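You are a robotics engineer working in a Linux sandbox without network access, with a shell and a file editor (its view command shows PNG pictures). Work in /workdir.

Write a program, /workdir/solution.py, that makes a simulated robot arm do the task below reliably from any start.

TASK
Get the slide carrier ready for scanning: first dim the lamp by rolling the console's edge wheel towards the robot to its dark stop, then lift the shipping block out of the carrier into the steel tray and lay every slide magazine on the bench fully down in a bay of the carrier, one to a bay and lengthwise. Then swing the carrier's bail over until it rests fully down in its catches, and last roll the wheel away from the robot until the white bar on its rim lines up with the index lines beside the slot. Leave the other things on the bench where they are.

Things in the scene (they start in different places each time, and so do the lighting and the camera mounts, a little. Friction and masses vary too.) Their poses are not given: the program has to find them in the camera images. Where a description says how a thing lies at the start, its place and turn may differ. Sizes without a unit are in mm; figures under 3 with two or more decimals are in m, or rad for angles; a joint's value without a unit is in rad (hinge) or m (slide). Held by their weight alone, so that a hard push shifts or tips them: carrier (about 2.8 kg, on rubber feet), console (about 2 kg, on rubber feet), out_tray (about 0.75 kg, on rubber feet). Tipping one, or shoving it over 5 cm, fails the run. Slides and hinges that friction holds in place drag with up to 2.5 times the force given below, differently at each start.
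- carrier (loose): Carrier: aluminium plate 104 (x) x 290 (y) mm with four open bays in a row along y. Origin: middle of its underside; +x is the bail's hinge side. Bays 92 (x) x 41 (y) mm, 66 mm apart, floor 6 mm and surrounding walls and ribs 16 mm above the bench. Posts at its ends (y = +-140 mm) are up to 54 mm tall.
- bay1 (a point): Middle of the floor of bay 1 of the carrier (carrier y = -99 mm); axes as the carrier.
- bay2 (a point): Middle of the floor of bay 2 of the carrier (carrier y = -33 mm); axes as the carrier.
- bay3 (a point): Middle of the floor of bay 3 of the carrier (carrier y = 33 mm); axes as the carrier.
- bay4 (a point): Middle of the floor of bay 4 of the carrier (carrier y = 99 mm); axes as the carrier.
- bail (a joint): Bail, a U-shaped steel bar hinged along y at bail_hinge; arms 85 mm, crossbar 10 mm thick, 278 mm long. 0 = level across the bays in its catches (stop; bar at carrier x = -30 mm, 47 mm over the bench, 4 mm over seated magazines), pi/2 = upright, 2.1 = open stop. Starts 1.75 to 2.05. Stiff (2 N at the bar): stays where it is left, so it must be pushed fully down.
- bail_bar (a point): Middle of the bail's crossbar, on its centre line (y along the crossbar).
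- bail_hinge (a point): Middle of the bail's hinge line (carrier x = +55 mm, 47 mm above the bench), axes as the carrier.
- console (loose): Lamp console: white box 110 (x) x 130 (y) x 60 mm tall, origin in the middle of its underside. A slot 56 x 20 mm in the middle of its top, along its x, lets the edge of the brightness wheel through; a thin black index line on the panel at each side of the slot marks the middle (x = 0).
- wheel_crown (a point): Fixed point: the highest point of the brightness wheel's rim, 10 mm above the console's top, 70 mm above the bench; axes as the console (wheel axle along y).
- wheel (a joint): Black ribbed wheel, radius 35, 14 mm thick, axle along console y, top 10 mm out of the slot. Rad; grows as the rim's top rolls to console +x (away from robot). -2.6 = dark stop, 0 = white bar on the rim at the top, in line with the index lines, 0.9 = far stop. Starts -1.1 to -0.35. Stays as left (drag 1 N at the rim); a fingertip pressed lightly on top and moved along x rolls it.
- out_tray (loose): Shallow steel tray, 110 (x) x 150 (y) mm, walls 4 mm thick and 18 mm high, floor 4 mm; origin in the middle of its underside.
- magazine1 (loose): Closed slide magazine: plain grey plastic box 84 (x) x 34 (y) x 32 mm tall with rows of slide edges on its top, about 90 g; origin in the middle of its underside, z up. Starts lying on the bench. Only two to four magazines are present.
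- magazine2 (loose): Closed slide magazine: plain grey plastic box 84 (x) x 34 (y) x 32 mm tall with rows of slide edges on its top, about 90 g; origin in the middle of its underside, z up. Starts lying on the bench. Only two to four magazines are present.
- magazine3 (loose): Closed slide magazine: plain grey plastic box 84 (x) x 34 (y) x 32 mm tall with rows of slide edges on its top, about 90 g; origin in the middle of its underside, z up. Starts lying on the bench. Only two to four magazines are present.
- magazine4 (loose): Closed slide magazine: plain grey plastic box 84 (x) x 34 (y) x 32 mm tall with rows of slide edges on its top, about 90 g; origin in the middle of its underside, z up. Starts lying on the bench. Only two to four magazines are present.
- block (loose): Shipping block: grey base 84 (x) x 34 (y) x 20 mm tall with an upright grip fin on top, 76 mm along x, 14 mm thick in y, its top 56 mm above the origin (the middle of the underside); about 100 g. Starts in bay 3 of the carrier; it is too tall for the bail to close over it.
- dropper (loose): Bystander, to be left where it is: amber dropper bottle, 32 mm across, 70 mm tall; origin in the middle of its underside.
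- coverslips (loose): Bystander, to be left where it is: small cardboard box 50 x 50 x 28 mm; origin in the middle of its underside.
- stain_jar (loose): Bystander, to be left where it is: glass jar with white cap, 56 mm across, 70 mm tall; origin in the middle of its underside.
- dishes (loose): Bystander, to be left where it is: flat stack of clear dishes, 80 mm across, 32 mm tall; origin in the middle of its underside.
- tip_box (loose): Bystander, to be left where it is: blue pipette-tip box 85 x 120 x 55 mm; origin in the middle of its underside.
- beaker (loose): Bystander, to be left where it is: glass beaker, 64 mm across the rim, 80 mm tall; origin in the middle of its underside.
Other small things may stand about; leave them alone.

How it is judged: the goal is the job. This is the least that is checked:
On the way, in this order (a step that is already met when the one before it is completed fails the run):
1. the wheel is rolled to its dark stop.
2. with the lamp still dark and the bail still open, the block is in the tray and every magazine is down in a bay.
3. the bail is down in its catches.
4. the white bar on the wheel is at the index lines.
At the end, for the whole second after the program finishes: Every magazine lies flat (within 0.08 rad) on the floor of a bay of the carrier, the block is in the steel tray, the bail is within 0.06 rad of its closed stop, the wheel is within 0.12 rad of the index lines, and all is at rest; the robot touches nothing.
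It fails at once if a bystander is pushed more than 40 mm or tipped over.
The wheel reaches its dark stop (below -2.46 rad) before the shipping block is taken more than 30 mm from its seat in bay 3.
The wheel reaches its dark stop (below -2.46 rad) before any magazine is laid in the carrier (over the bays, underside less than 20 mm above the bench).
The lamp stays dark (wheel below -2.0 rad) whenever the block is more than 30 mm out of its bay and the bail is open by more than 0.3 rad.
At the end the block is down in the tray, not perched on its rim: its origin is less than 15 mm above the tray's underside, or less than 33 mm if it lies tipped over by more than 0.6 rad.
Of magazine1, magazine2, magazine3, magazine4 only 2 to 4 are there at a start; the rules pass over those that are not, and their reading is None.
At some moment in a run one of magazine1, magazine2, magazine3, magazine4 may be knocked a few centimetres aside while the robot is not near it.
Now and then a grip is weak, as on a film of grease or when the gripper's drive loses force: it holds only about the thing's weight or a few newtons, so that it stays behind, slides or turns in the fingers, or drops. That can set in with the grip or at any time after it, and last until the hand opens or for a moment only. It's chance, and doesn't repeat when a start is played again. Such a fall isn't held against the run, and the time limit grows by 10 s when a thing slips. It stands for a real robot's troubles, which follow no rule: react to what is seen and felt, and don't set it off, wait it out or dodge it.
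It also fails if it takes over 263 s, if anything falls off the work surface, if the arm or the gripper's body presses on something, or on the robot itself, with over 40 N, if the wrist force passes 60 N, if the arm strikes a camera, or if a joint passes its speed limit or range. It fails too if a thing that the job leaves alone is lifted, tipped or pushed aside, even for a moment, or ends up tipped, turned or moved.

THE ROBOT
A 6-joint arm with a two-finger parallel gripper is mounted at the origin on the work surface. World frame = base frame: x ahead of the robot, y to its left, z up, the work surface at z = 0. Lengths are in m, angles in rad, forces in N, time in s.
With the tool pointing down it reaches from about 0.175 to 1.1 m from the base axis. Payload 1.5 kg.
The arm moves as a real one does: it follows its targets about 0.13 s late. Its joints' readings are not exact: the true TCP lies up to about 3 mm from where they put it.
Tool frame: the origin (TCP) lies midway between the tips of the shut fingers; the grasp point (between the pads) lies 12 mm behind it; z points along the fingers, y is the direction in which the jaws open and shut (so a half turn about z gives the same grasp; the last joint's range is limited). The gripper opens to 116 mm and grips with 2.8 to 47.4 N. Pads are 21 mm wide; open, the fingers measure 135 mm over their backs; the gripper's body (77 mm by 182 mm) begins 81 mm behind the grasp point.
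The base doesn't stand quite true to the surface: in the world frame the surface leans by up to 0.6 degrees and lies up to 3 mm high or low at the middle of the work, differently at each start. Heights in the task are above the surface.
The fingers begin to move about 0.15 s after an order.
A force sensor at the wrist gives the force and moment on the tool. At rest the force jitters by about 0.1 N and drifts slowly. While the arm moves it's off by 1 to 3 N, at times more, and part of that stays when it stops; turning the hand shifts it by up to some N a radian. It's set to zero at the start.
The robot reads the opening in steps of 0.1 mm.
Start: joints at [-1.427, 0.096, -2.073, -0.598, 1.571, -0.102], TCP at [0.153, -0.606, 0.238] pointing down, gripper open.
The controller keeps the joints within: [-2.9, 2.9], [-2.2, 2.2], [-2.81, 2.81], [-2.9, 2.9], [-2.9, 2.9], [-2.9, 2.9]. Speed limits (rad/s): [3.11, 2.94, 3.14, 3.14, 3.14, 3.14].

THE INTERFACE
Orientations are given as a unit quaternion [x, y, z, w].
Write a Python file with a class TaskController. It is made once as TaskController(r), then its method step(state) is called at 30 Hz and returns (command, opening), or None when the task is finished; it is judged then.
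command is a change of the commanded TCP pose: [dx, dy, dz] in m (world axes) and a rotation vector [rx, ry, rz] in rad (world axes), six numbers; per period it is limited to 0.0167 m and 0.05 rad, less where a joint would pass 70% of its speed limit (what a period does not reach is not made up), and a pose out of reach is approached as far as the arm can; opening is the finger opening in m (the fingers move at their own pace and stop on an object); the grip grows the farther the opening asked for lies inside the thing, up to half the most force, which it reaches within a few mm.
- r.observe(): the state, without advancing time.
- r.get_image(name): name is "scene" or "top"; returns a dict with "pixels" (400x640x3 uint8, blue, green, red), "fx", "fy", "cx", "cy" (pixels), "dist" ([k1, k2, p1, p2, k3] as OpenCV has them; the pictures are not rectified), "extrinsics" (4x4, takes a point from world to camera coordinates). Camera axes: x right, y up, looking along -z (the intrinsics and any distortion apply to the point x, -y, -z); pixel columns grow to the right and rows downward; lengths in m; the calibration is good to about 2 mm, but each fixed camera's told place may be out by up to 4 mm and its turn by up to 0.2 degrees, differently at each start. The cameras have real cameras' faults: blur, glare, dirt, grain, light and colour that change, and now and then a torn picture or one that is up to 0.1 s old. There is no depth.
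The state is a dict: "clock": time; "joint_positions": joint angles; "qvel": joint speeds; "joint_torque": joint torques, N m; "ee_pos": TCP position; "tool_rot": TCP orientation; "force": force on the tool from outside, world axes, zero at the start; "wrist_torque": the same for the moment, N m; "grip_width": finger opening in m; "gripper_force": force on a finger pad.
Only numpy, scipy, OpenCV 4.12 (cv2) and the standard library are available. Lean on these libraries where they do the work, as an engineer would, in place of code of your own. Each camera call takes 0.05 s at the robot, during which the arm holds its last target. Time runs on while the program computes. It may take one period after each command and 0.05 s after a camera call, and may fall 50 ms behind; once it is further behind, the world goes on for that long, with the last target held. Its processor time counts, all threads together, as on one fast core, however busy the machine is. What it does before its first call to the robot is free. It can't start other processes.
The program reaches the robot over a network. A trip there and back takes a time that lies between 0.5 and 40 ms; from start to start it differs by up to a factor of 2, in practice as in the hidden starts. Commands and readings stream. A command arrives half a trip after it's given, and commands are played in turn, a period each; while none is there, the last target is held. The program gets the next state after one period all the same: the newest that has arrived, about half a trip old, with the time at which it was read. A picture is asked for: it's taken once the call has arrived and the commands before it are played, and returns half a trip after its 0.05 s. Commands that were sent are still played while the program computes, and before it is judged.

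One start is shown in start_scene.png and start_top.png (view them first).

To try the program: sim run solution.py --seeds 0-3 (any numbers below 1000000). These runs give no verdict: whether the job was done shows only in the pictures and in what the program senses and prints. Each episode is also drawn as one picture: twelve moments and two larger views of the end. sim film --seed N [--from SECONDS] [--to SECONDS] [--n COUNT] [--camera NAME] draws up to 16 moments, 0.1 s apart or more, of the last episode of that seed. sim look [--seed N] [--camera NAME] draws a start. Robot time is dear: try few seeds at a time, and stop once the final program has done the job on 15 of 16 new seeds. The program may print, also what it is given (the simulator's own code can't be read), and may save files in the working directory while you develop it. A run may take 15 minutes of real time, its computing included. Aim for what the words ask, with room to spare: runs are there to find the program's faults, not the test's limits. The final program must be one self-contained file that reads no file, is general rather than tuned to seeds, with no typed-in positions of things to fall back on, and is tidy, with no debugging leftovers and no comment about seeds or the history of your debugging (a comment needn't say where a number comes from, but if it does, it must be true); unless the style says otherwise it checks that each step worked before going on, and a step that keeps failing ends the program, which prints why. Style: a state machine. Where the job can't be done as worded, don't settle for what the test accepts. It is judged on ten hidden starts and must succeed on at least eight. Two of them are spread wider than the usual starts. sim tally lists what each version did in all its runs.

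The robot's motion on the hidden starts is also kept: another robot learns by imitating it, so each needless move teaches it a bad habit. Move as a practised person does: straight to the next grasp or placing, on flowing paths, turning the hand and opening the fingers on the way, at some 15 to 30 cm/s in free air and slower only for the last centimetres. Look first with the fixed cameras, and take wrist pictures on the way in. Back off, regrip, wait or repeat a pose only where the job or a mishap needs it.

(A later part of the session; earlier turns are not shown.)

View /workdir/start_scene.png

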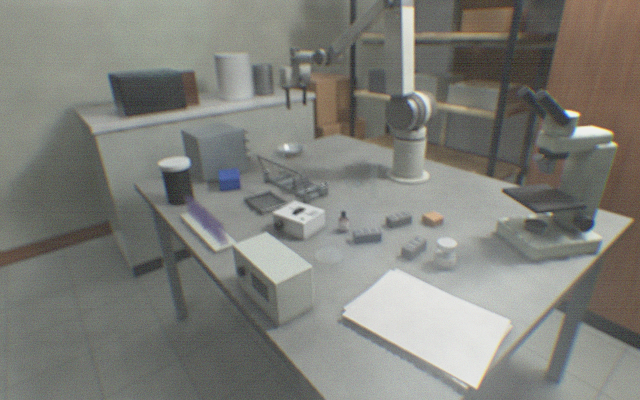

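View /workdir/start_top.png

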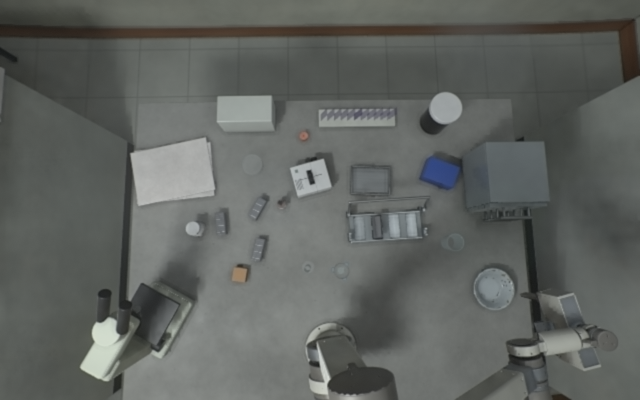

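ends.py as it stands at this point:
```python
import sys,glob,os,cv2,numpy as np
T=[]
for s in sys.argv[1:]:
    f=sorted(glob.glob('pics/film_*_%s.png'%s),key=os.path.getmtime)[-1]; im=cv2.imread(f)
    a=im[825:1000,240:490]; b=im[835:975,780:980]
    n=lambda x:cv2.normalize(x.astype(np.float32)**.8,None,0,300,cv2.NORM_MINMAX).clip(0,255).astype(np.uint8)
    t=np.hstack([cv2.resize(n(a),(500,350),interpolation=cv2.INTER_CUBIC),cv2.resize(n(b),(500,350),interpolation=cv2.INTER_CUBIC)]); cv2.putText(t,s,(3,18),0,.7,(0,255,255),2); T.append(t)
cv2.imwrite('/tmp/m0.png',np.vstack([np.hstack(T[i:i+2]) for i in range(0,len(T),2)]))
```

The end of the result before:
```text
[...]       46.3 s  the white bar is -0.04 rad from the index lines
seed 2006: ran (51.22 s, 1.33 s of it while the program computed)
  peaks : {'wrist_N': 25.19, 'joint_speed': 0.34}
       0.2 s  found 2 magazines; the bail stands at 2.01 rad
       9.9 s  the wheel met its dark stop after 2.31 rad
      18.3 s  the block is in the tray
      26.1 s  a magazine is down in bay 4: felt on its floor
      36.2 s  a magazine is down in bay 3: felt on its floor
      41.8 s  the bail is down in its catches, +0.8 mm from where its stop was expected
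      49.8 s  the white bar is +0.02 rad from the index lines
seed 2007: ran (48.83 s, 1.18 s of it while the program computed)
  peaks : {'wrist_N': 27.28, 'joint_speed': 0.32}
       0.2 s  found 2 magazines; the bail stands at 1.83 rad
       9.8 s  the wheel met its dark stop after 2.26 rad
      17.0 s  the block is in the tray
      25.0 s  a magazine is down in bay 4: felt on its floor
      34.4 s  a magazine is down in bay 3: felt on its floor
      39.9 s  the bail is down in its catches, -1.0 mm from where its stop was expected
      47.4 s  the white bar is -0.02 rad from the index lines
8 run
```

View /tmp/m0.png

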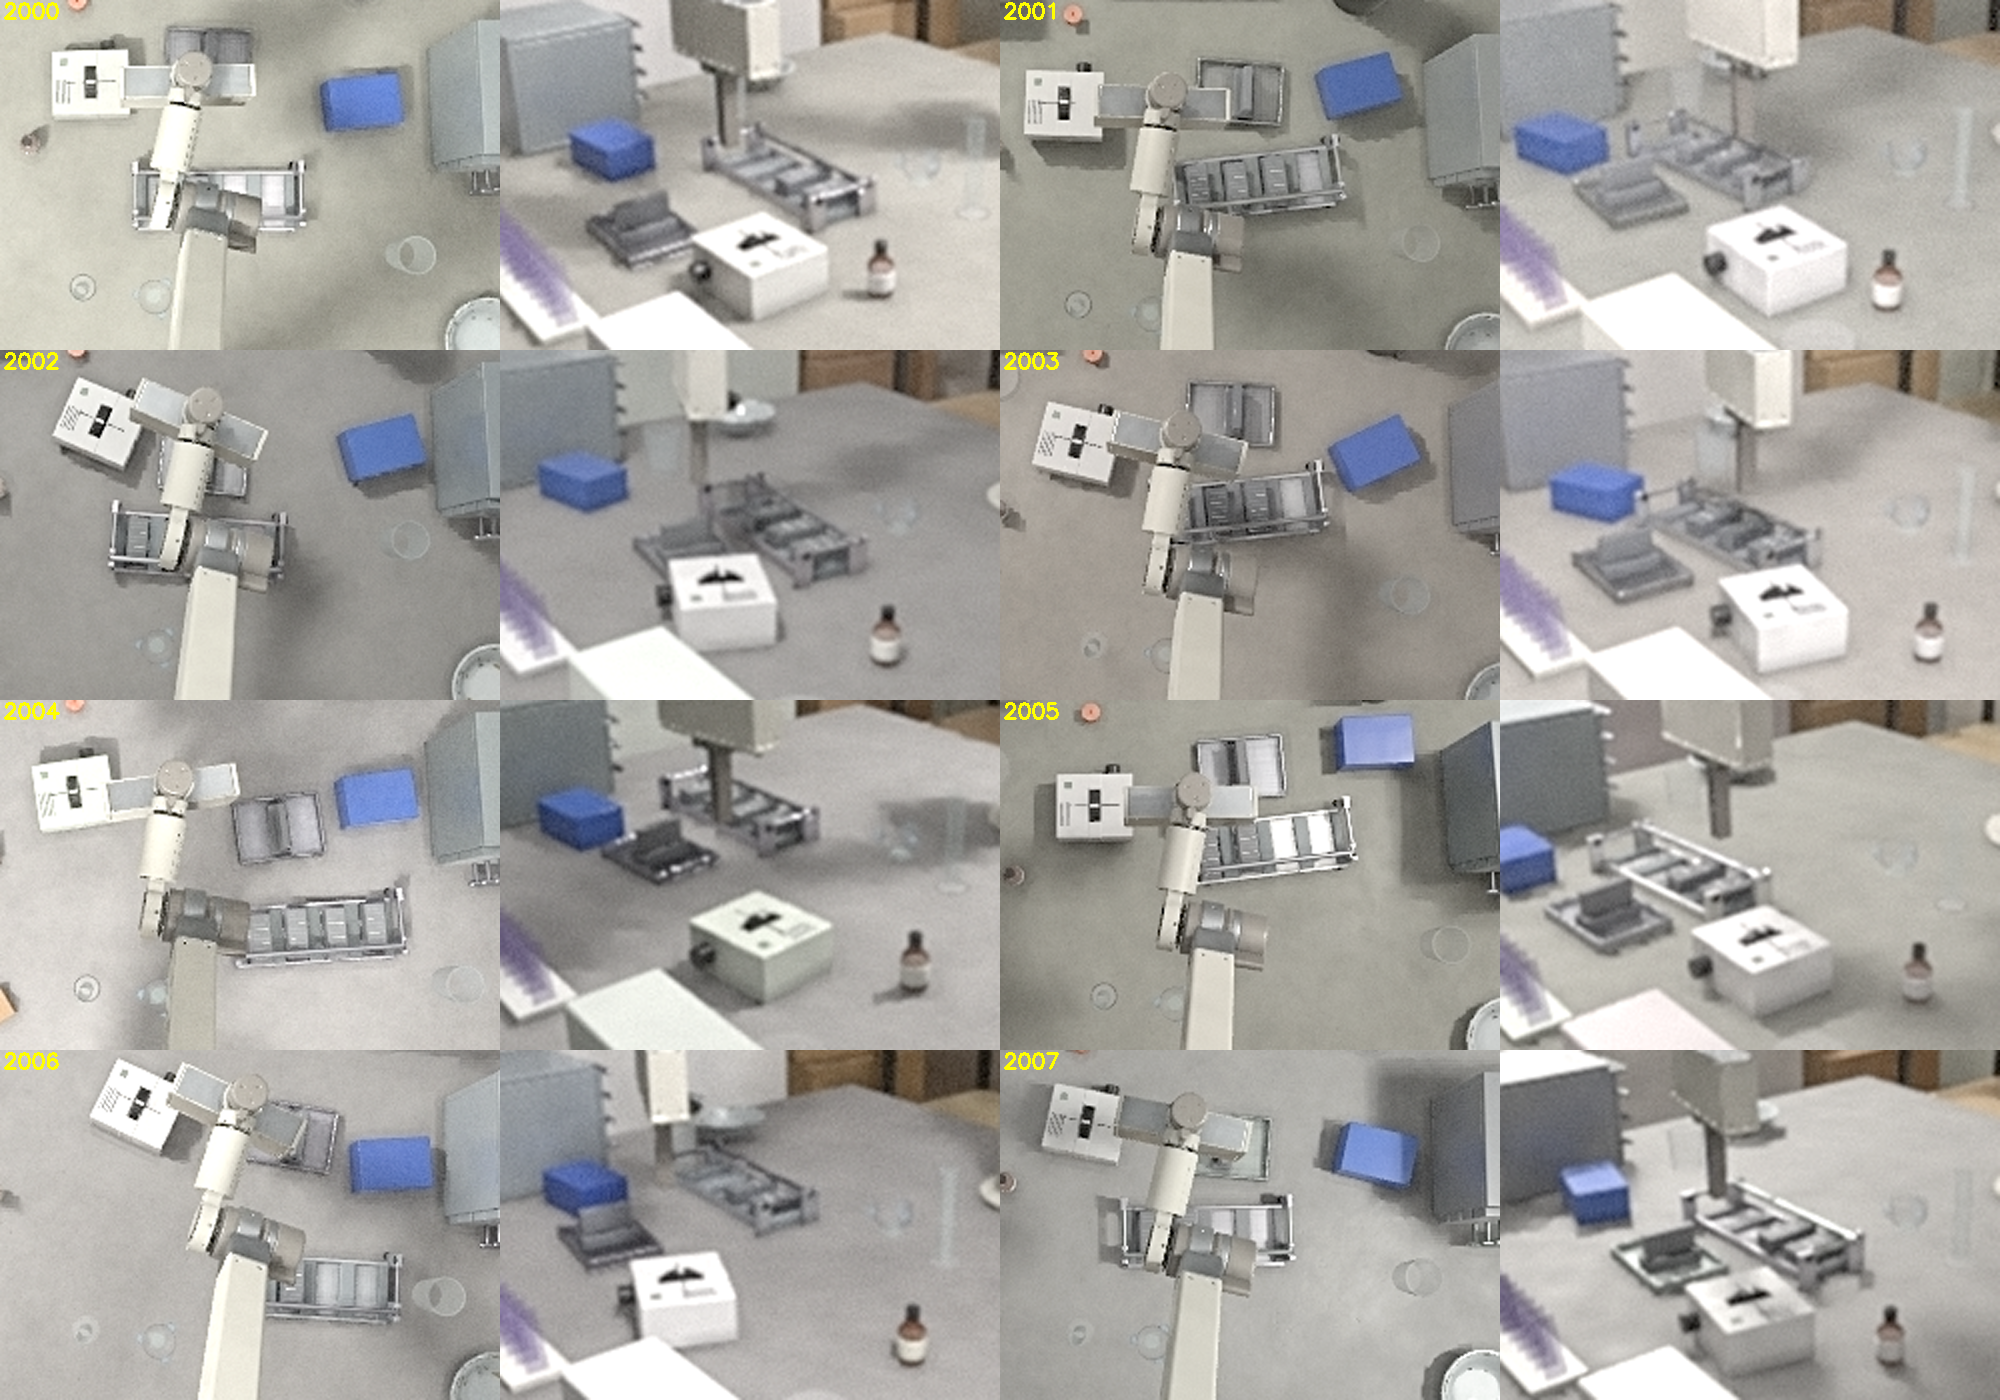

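```bash
cd /workdir && sim run solution.py --seeds 2008-2015 | tee final_c.txt | grep -v 'printed:\|drawn\|ready for' | sed 's/(forces smoothed.*limit)//'; cat > fin.py <<'E'
import re,subprocess,cv2,numpy as np,sys
txt=''.join(open(f).read() for f in sys.argv[1:]); A=[];B=[]
for blk in re.split(r'(?m)^seed ',txt)[1:]:
    s=blk[:4]; m=re.search(r'([\d.]+) s  the bail is down',blk)
    if not m: continue
    t=float(m.group(1))+3.6
    o=subprocess.run(f'sim film --seed {s} --from {t} --to {t+.1} --n 2 --camera top',shell=True,capture_output=True,text=True).stdout
    im=cv2.imread(re.search(r'/\S+\.png',o).group(0))[:450,:600]
    a=cv2.resize(cv2.normalize(im[212:297,285:460].astype(np.float32),None,0,290,cv2.NORM_MINMAX).clip(0,255).astype(np.uint8),(490,238),interpolation=cv2.INTER_CUBIC); cv2.putText(a,s,(3,18),0,.7,(0,255,255),2); A.append(a)
    b=cv2.resize(im[135:330,130:500],(490,258),interpolation=cv2.INTER_CUBIC); cv2.putText(b,s,(3,18),0,.7,(0,255,255),2); B.append(b)
for T,n in ((A,0),(B,1)):
    T+=[0*T[0]]*(-len(T)%4); cv2.imwrite('/tmp/m%d.png'%n,np.vstack([np.hstack(T[i:i+4]) for i in range(0,len(T),4)]))
E
python3 fin.py final_b.txt final_c.txt
```

View /tmp/m0.png

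View /tmp/m1.png

```text
seed 2008: ran (63.71 s, 1.43 s of it while the program computed)
  peaks : {'wrist_N': 25.81, 'joint_speed': 0.35}
       0.2 s  found 3 magazines; the bail stands at 2.05 rad
       9.8 s  the wheel met its dark stop after 2.12 rad
      17.4 s  the block is in the tray
      30.5 s  a magazine is down in bay 4: the fingers shut freely above it
      39.0 s  a magazine is down in bay 3: felt on its floor
      48.7 s  a magazine is down in bay 2: felt on its floor
      54.4 s  the bail is down in its catches, -0.3 mm from where its stop was expected
      62.3 s  the white bar is -0.04 rad from the index lines
seed 2009: ran (72.34 s, 1.24 s of it while the program computed)
  peaks : {'wrist_N': 19.57, 'joint_speed': 0.36}
       0.2 s  found 4 magazines; the bail stands at 1.87 rad
       9.6 s  the wheel met its dark stop after 1.70 rad
      17.3 s  the block is in the tray
      24.8 s  a magazine is down in bay 4: felt on its floor
      33.0 s  a magazine is down in bay 3: felt on its floor
      42.1 s  a magazine is down in bay 2: felt on its floor
      46.0 s  pick_magazine: a finger landed on something
      57.3 s  a magazine is down in bay 1: felt on its floor
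      63.1 s  the bail is down in its catches, +1.0 mm from where its stop was expected
      70.9 s  the white bar is -0.05 rad from the index lines
seed 2010: ran (61.75 s, 2.12 s of it while the program computed)
  peaks : {'wrist_N': 22.59, 'joint_speed': 0.4}
       0.2 s  found 2 magazines; the bail stands at 1.91 rad
       9.8 s  the wheel met its dark stop after 2.03 rad
      17.6 s  the block was not felt to sit flat in the tray
      20.2 s  the block is in the tray
      25.1 s  place_magazine: it slipped out of the fingers
      26.8 s  a magazine has moved by 74 mm
      34.5 s  a magazine is down in bay 4: felt on its floor
      43.8 s  a magazine is down in bay 3: felt on its floor
      49.6 s  the bail is down in its catches, -0.5 mm from where its stop was expected
      57.4 s  check_wheel: the white bar is -0.08 rad off
      60.4 s  the white bar is -0.04 rad from the index lines
seed 2011: ran (70.23 s, 1.34 s of it while the program computed)
  peaks : {'wrist_N': 24.4, 'joint_speed': 0.37}
       0.2 s  found 4 magazines; the bail stands at 1.79 rad
       9.4 s  the wheel met its dark stop after 1.70 rad
      17.2 s  the block is in the tray
      25.6 s  a magazine is down in bay 4: the fingers shut freely above it
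      33.3 s  a magazine is down in bay 3: felt on its floor
      44.0 s  a magazine is down in bay 2: felt on its floor
      55.4 s  a magazine is down in bay 1: felt on its floor
      60.9 s  the bail is down in its catches, +0.4 mm from where its stop was expected
      68.8 s  the white bar is -0.04 rad from the index lines
seed 2012: ran (70.43 s, 1.38 s of it while the program computed)
  peaks : {'wrist_N': 24.93, 'joint_speed': 0.31}
       0.2 s  found 4 magazines; the bail stands at 1.99 rad
       9.4 s  the wheel met its dark stop after 1.72 rad
      17.5 s  the block is in the tray
      24.6 s  a magazine is down in bay 4: felt on its floor
      33.0 s  a magazine is down in bay 3: felt on its floor
      43.0 s  a magazine is down in bay 2: felt on its floor
      53.9 s  the magazine is on the rim of its bay
      55.2 s  a magazine is down in bay 1: felt on its floor
      60.9 s  the bail is down in its catches, +0.5 mm from where its stop was expected
      69.0 s  the white bar is -0.02 rad from the index lines
seed 2013: ran (67.28 s, 1.42 s of it while the program computed)
  peaks : {'wrist_N': 25.56, 'joint_speed': 0.31}
       0.2 s  found 4 magazines; the bail stands at 1.87 rad
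      10.0 s  the wheel met its dark stop after 2.22 rad
      17.5 s  the block is in the tray
      25.4 s  a magazine is down in bay 4: felt on its floor
      34.0 s  a magazine is down in bay 3: felt on its floor
      43.1 s  a magazine is down in bay 2: felt on its floor
      43.2 s  a magazine has moved by 78 mm
      52.8 s  a magazine is down in bay 1: felt on its floor
      58.4 s  the bail is down in its catches, +0.3 mm from where its stop was expected
      65.9 s  the white bar is -0.03 rad from the index lines
seed 2014: ran (66.28 s, 1.32 s of it while the program computed)
  peaks : {'wrist_N': 24.31, 'joint_speed': 0.27}
       0.2 s  found 4 magazines; the bail stands at 1.89 rad
       9.5 s  the wheel met its dark stop after 2.12 rad
      16.9 s  the block is in the tray
      24.4 s  a magazine is down in bay 4: felt on its floor
      32.5 s  a magazine is down in bay 3: felt on its floor
      41.7 s  a magazine is down in bay 2: felt on its floor
      51.5 s  a magazine is down in bay 1: felt on its floor
      57.2 s  the bail is down in its catches, -0.1 mm from where its stop was expected
      64.9 s  the white bar is -0.01 rad from the index lines
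seed 2015: ran (59.23 s, 1.45 s of it while the program computed)
  peaks : {'wrist_N': 25.22, 'joint_speed': 0.44}
       0.2 s  found 3 magazines; the bail stands at 1.87 rad
      10.3 s  the wheel met its dark stop after 2.05 rad
      18.1 s  the block is in the tray
      18.2 s  a magazine has moved by 3 mm
      26.8 s  a magazine is down in bay 4: felt on its floor
      26.9 s  a magazine has moved by 3 mm
      35.3 s  a magazine is down in bay 3: felt on its floor
      44.8 s  a magazine is down in bay 2: felt on its floor
      50.3 s  the bail is down in its catches, -0.1 mm from where its stop was expected
      57.8 s  the white bar is -0.05 rad from the index lines
8 run
```

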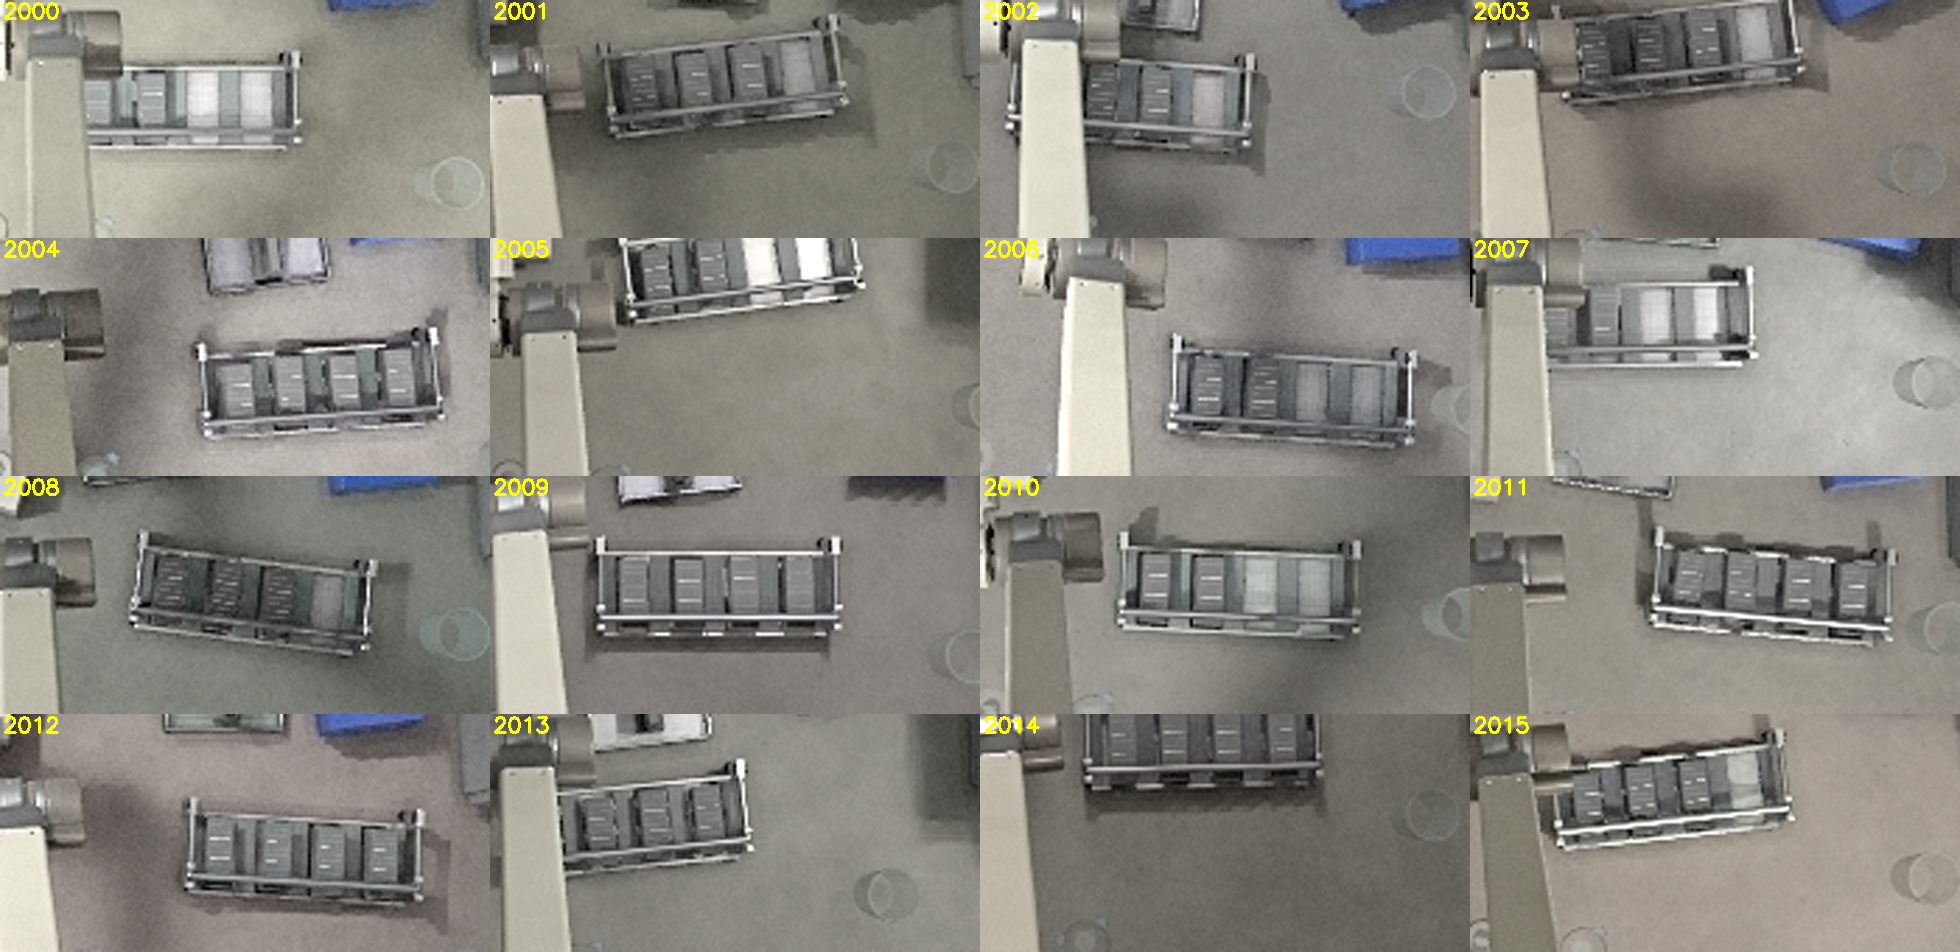

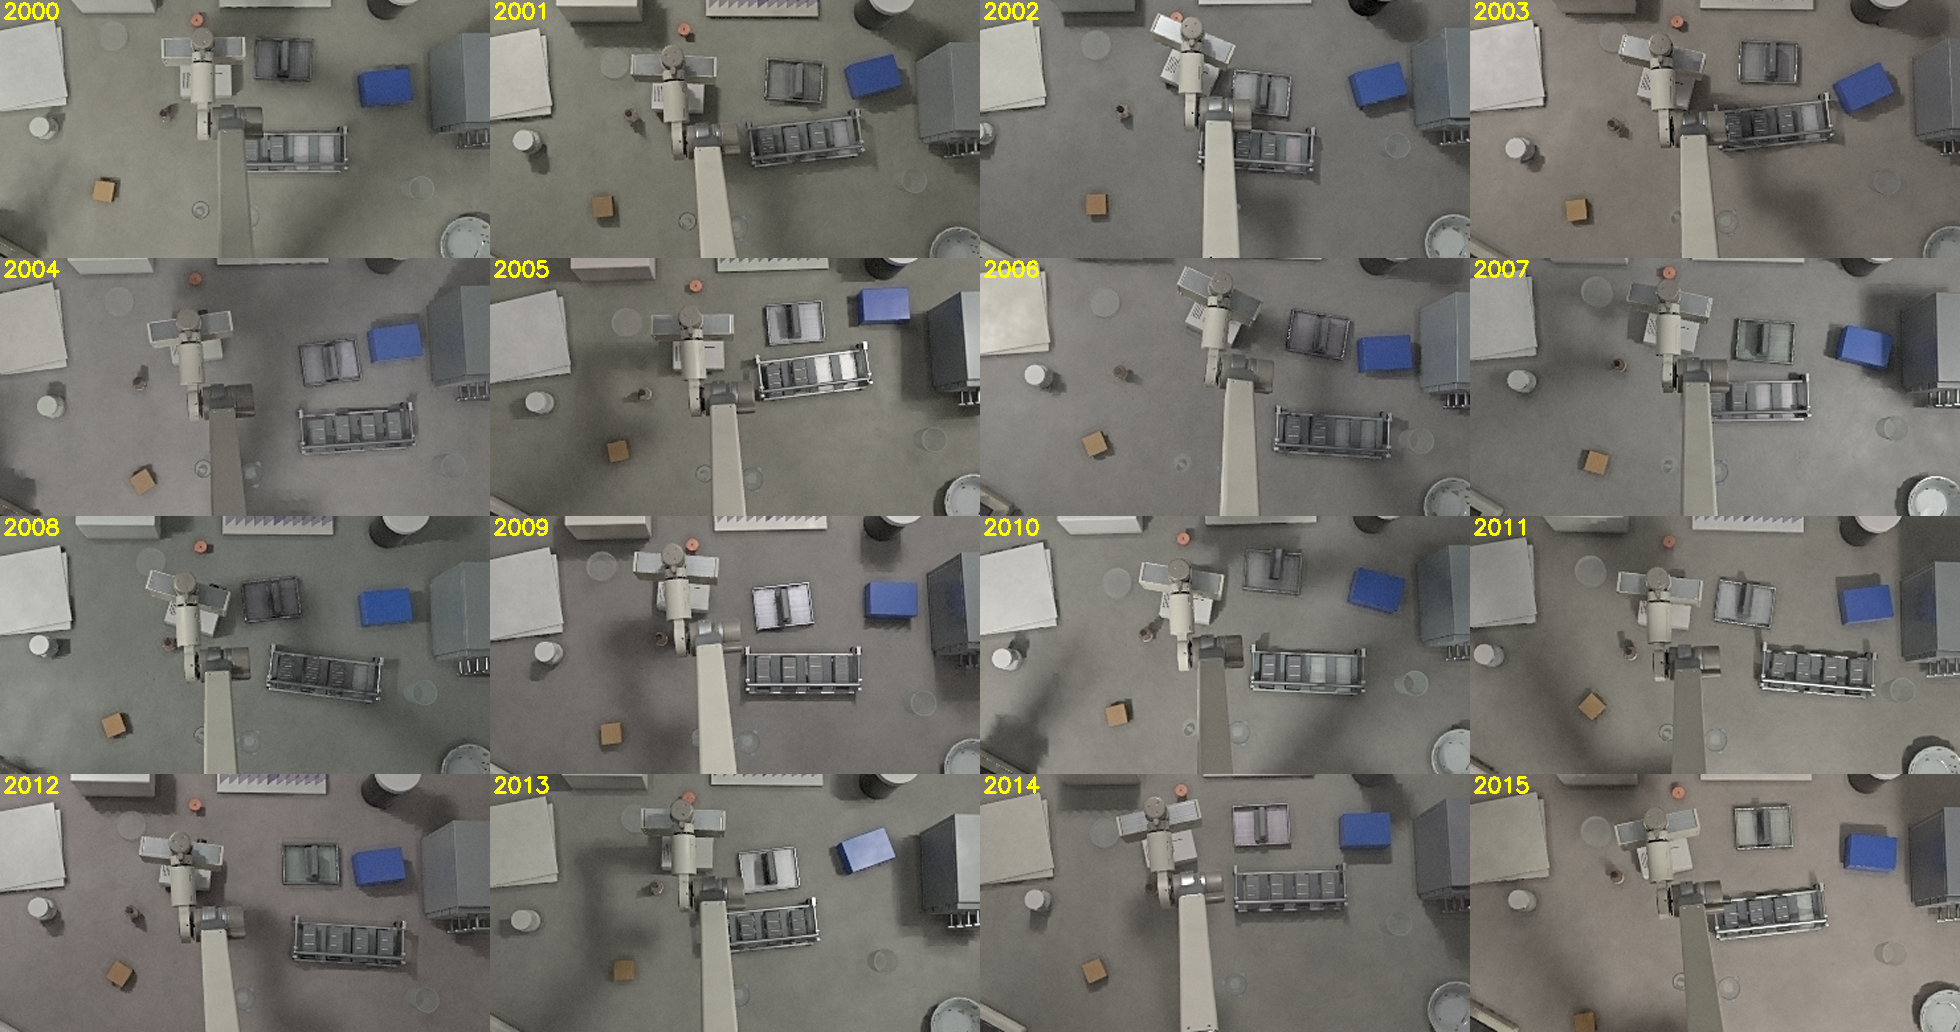

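```bash
cd /workdir && sim tally | tail -4; python3 - <<'E'
import subprocess,re,cv2,numpy as np
def film(s,a,b,n,c):
    o=subprocess.run(f'sim film --seed {s} --from {a} --to {b} --n {n} --camera {c}',shell=True,capture_output=True,text=True).stdout
    return cv2.imread(re.search(r'/\S+\.png',o).group(0))
def z(x,w,h): return cv2.resize(cv2.normalize(x.astype(np.float32),None,0,290,cv2.NORM_MINMAX).clip(0,255).astype(np.uint8),(w,h),interpolation=cv2.INTER_CUBIC)
t=film(2010,20,53,2,'top'); s=film(2010,20,53,2,'scene')
r1=np.hstack([z(t[145:205,315:385],450,386),z(t[145:205,915:985],450,386),z(s[185:245,185:255],450,386),z(s[185:245,785:855],450,386)])
a=film(2009,42,48,2,'top'); b=film(2009,45.9,46.1,2,'scene')
r2=np.hstack([z(a[170:320,130:305],450,386),z(a[170:320,730:905],450,386),z(b[170:350,290:500],450,386),z(b[170:350,890:1100],450,386)])
cv2.imwrite('/tmp/m0.png',np.vstack([r1,r2]))
E
```

View /tmp/m0.png

```text
version 25, solution.py: 8 runs, on seeds 1000-1007; peak wrist force 26 N, highest fall 0 mm, largest shift of a thing to be left alone 10 mm
version 26, dev.py: 1 runs, on seeds 1001; peak wrist force 24 N, highest fall 0 mm, largest shift of a thing to be left alone 0 mm
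version 27, dev.py: 1 runs, on seeds 1001; peak wrist force 25 N, highest fall 0 mm, largest shift of a thing to be left alone 0 mm
version 28, solution.py as it stands: 16 runs, on seeds 2000-2015; peak wrist force 27 N, highest fall 1 mm, largest shift of a thing to be left alone 0 mm
```

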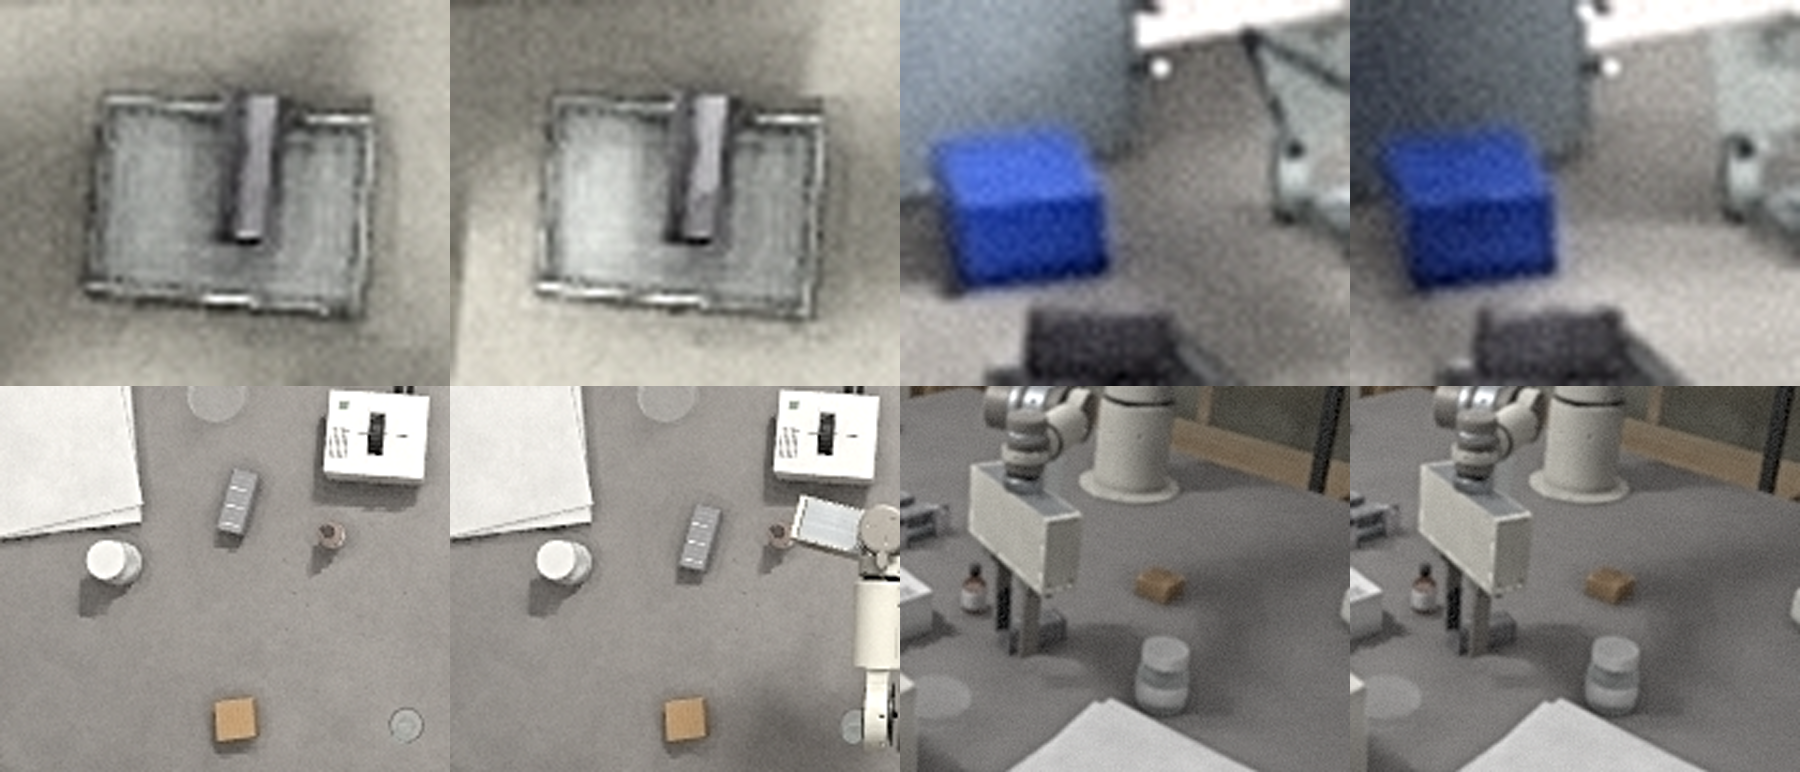

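```bash
cd /workdir && cat > fz.py <<'E'
import subprocess,re,cv2,numpy as np
def film(s,a,b,n,c):
    o=subprocess.run(f'sim film --seed {s} --from {a} --to {b} --n {n} --camera {c}',shell=True,capture_output=True,text=True).stdout
    return cv2.imread(re.search(r'/\S+\.png',o).group(0))
def z(x,w,h): return cv2.resize(cv2.normalize(x.astype(np.float32),None,0,290,cv2.NORM_MINMAX).clip(0,255).astype(np.uint8),(w,h),interpolation=cv2.INTER_CUBIC)
E
python3 - <<'E'
from fz import *
rows=[]
s=film(2010,16.9,53,2,'scene'); s2=film(2010,15.5,17.5,2,'scene')
rows.append(np.hstack([z(x,450,386) for x in (s2[170:290,180:320],s2[170:290,780:920],s[215:275,190:260],s[215:275,790:860])]))
for seed,t in ((1003,27),(1004,24.3),(1006,34.4)):
    a=film(seed,0.1,t,2,'top'); b=film(seed,t+.1,57,2,'top')
    rows.append(np.hstack([z(x,450,386) for x in (a[140:300,130:317],a[140:300,730:917],b[140:300,730:917])]+[np.zeros((386,450,3),np.uint8)]))
cv2.imwrite('/tmp/m0.png',np.vstack(rows))
E
```

View /tmp/m0.png

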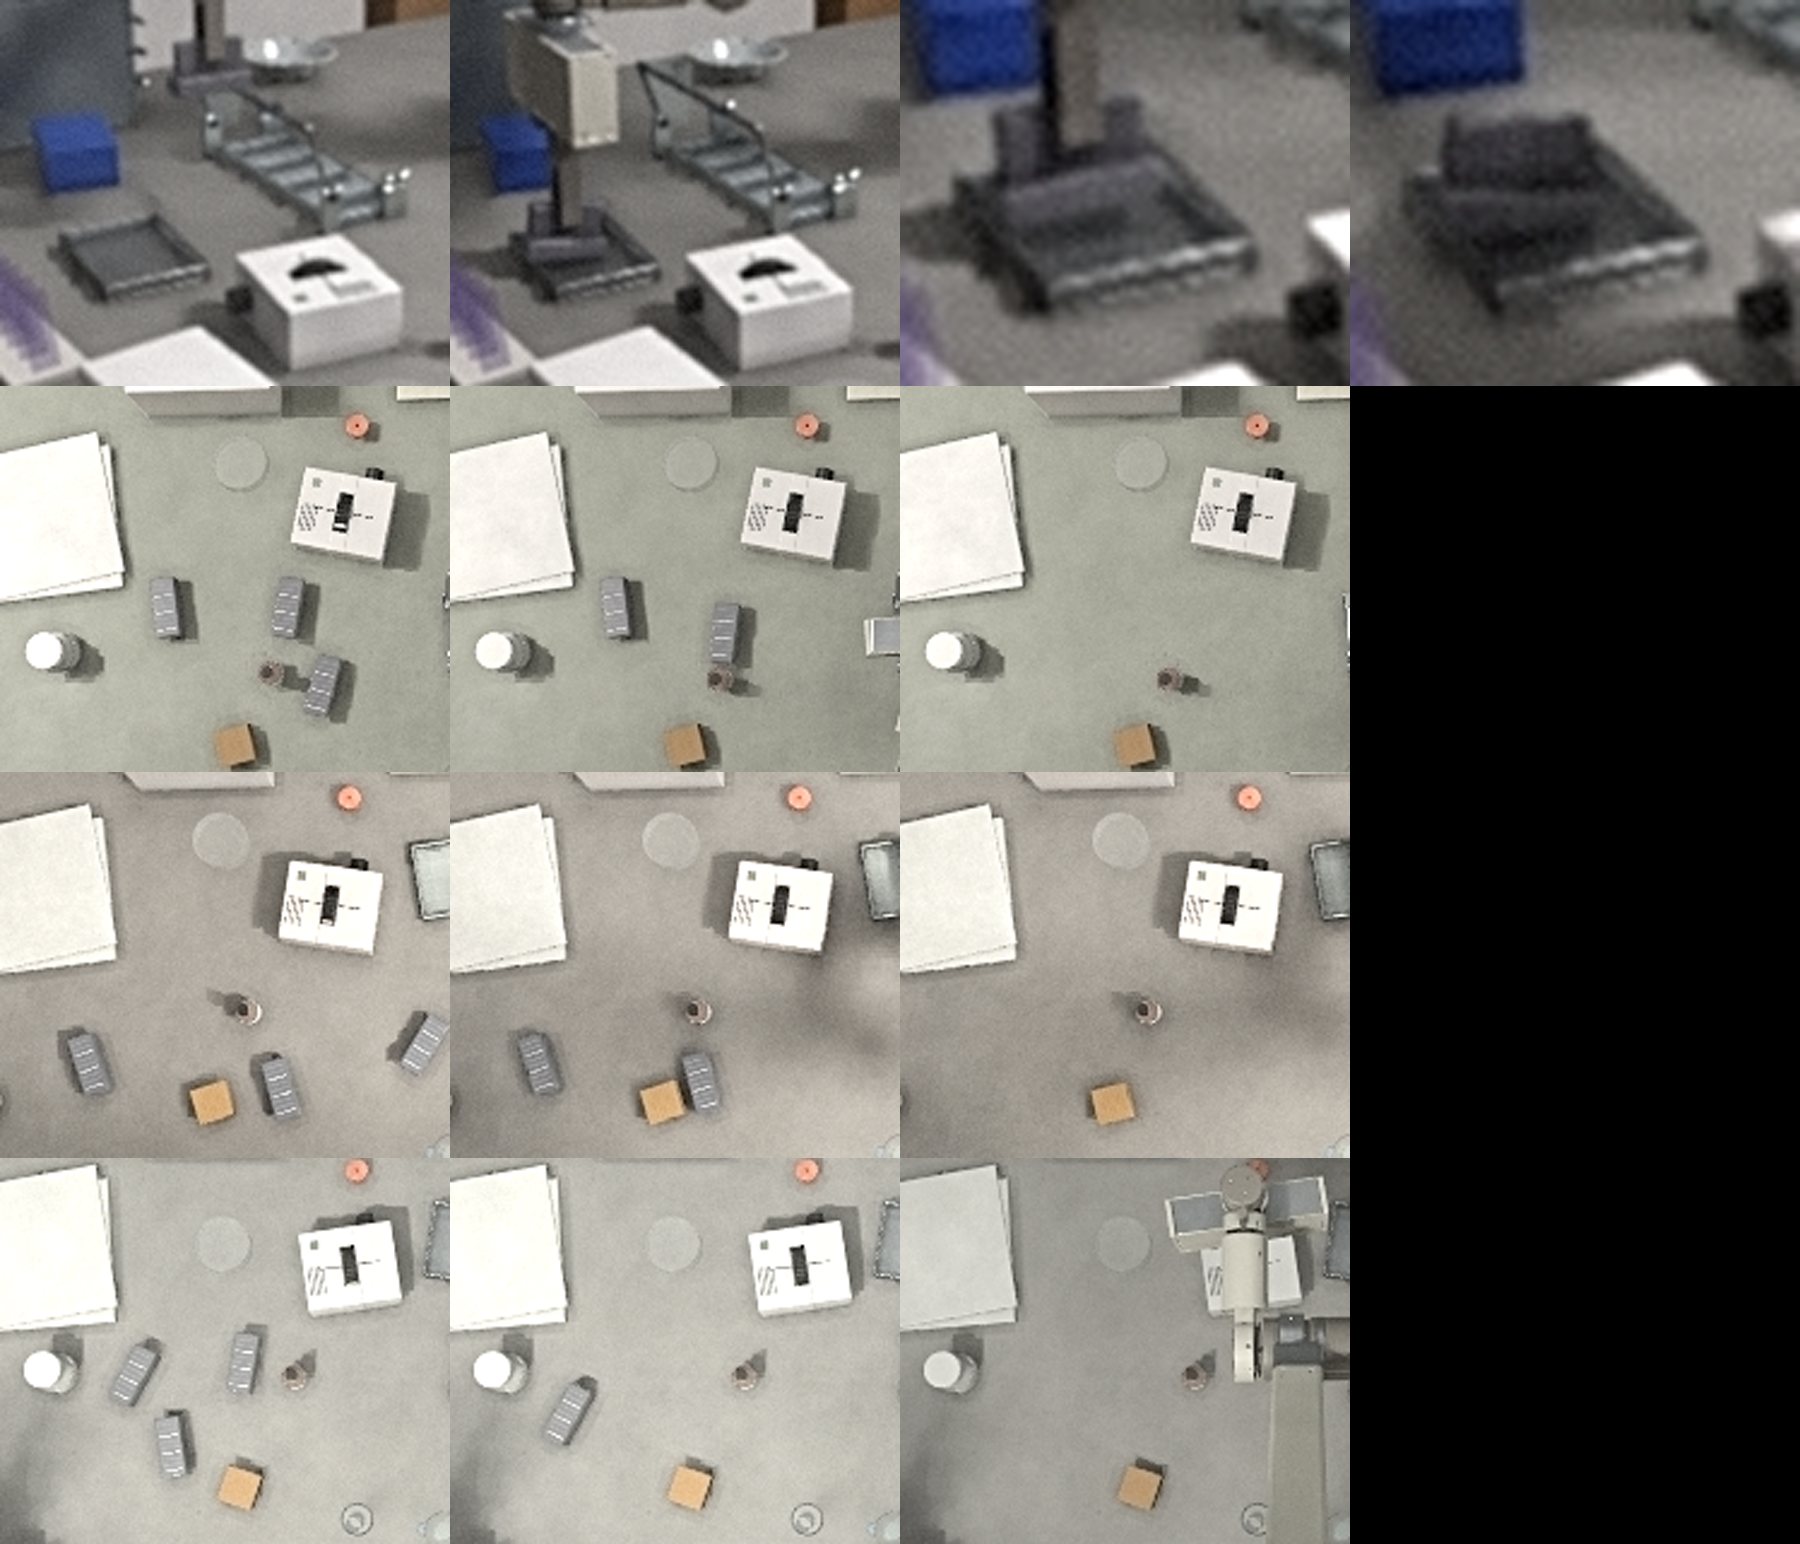

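```bash
cd /workdir && python3 ends.py 2008 2009 2010 2011 2012 2013 2014 2015; md5sum solution.py; grep -n -i 'open(\|seed\|debug' solution.py; grep -h '^seed' final_b.txt final_c.txt | awk '{print $4}' | tr -d '(' | sort -n | sed -n '1p;$p'
```

View /tmp/m0.png

```text
c5893247cce44c08ba4e24d214e3edee  solution.py
picture:
76.93
```

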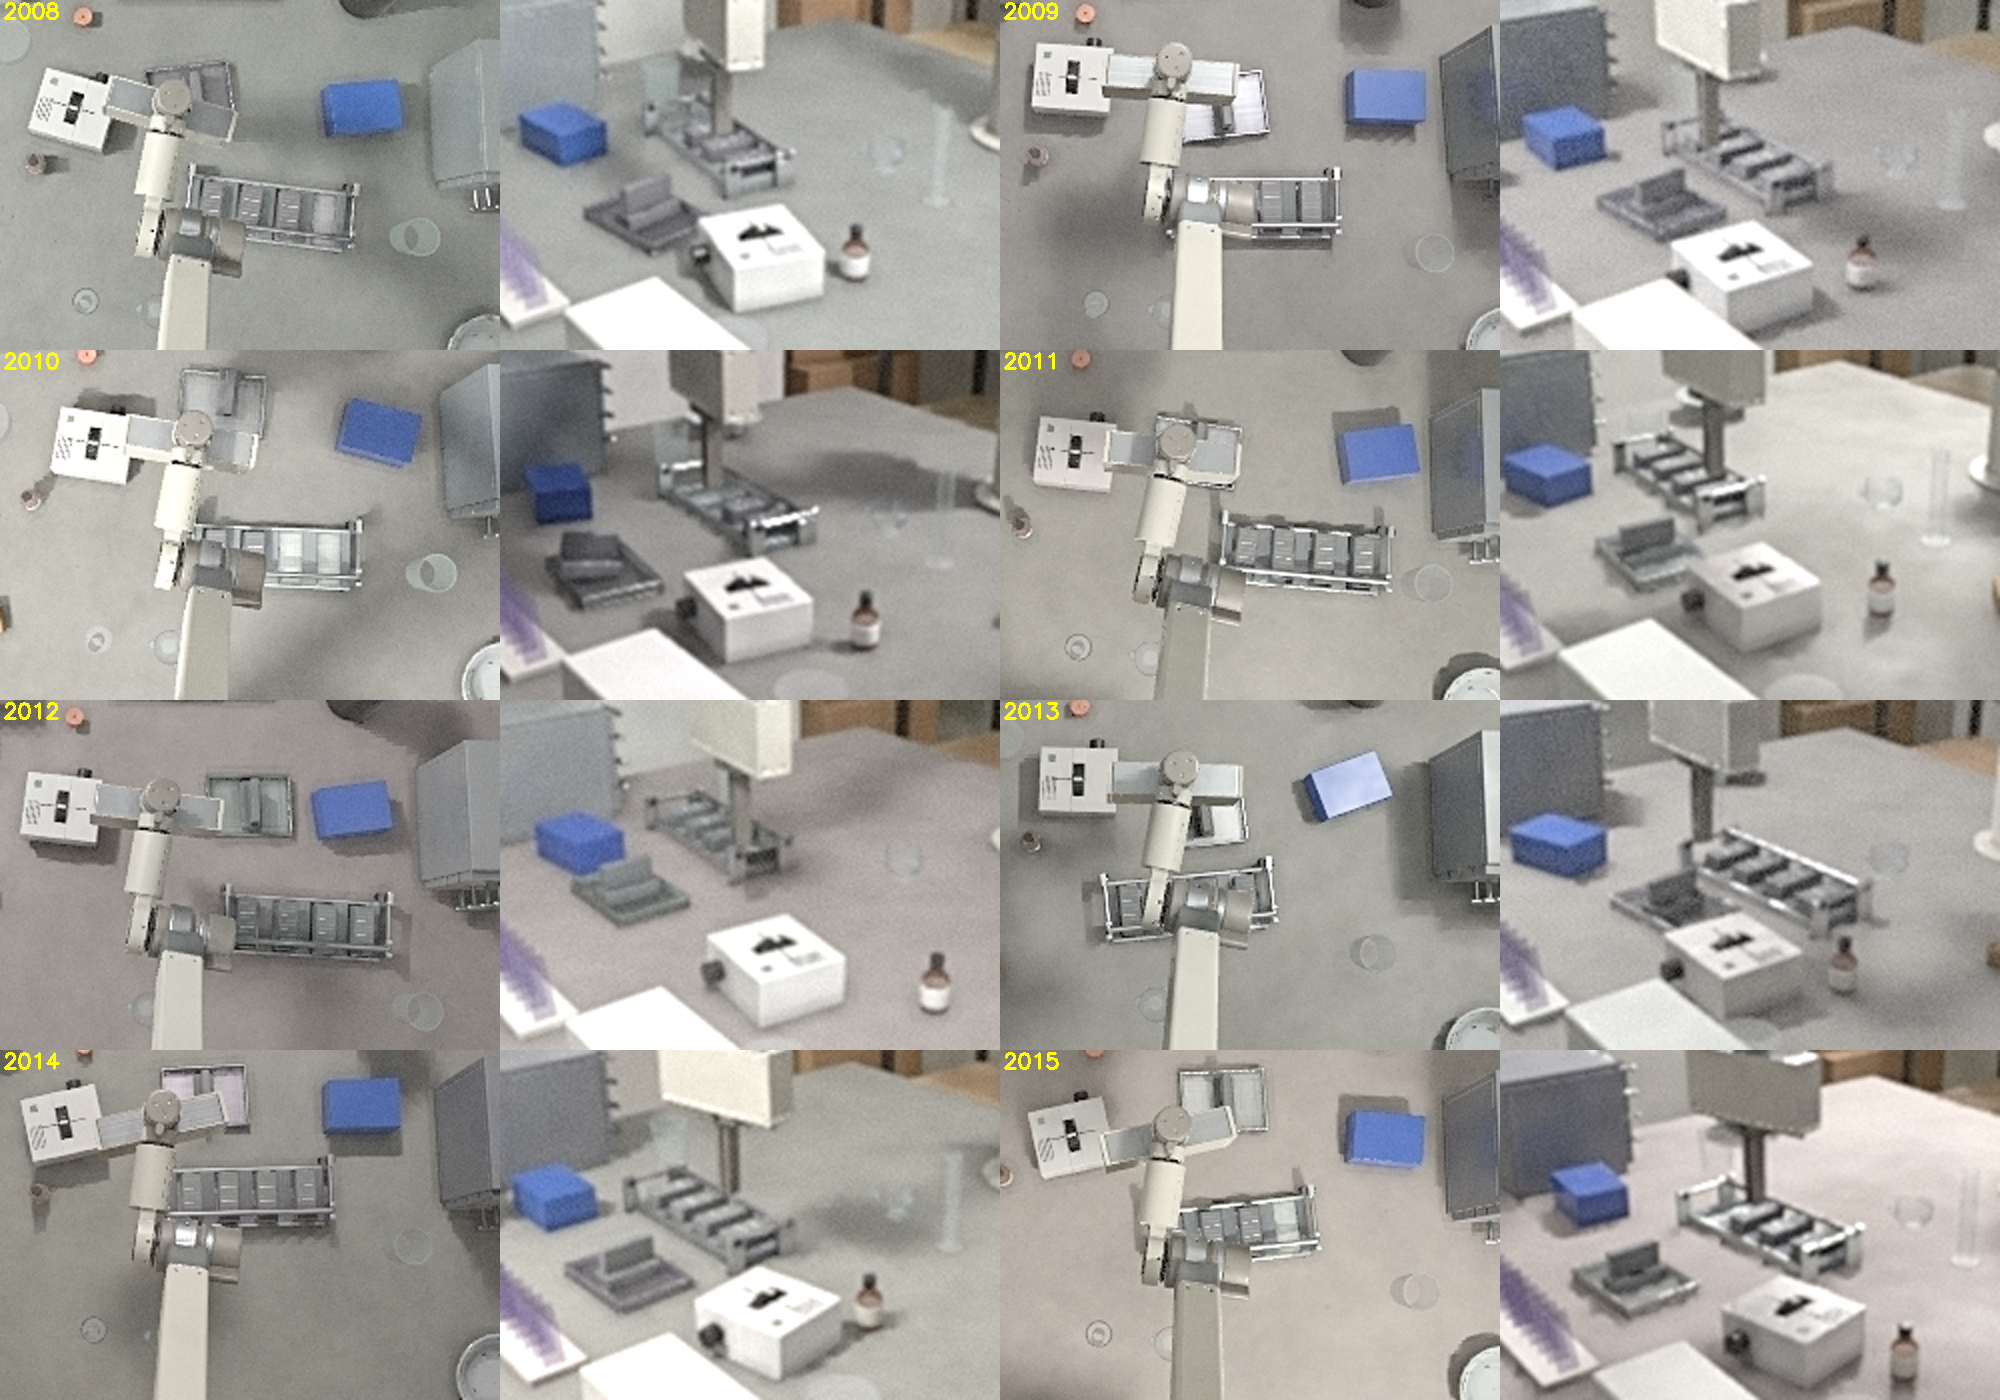

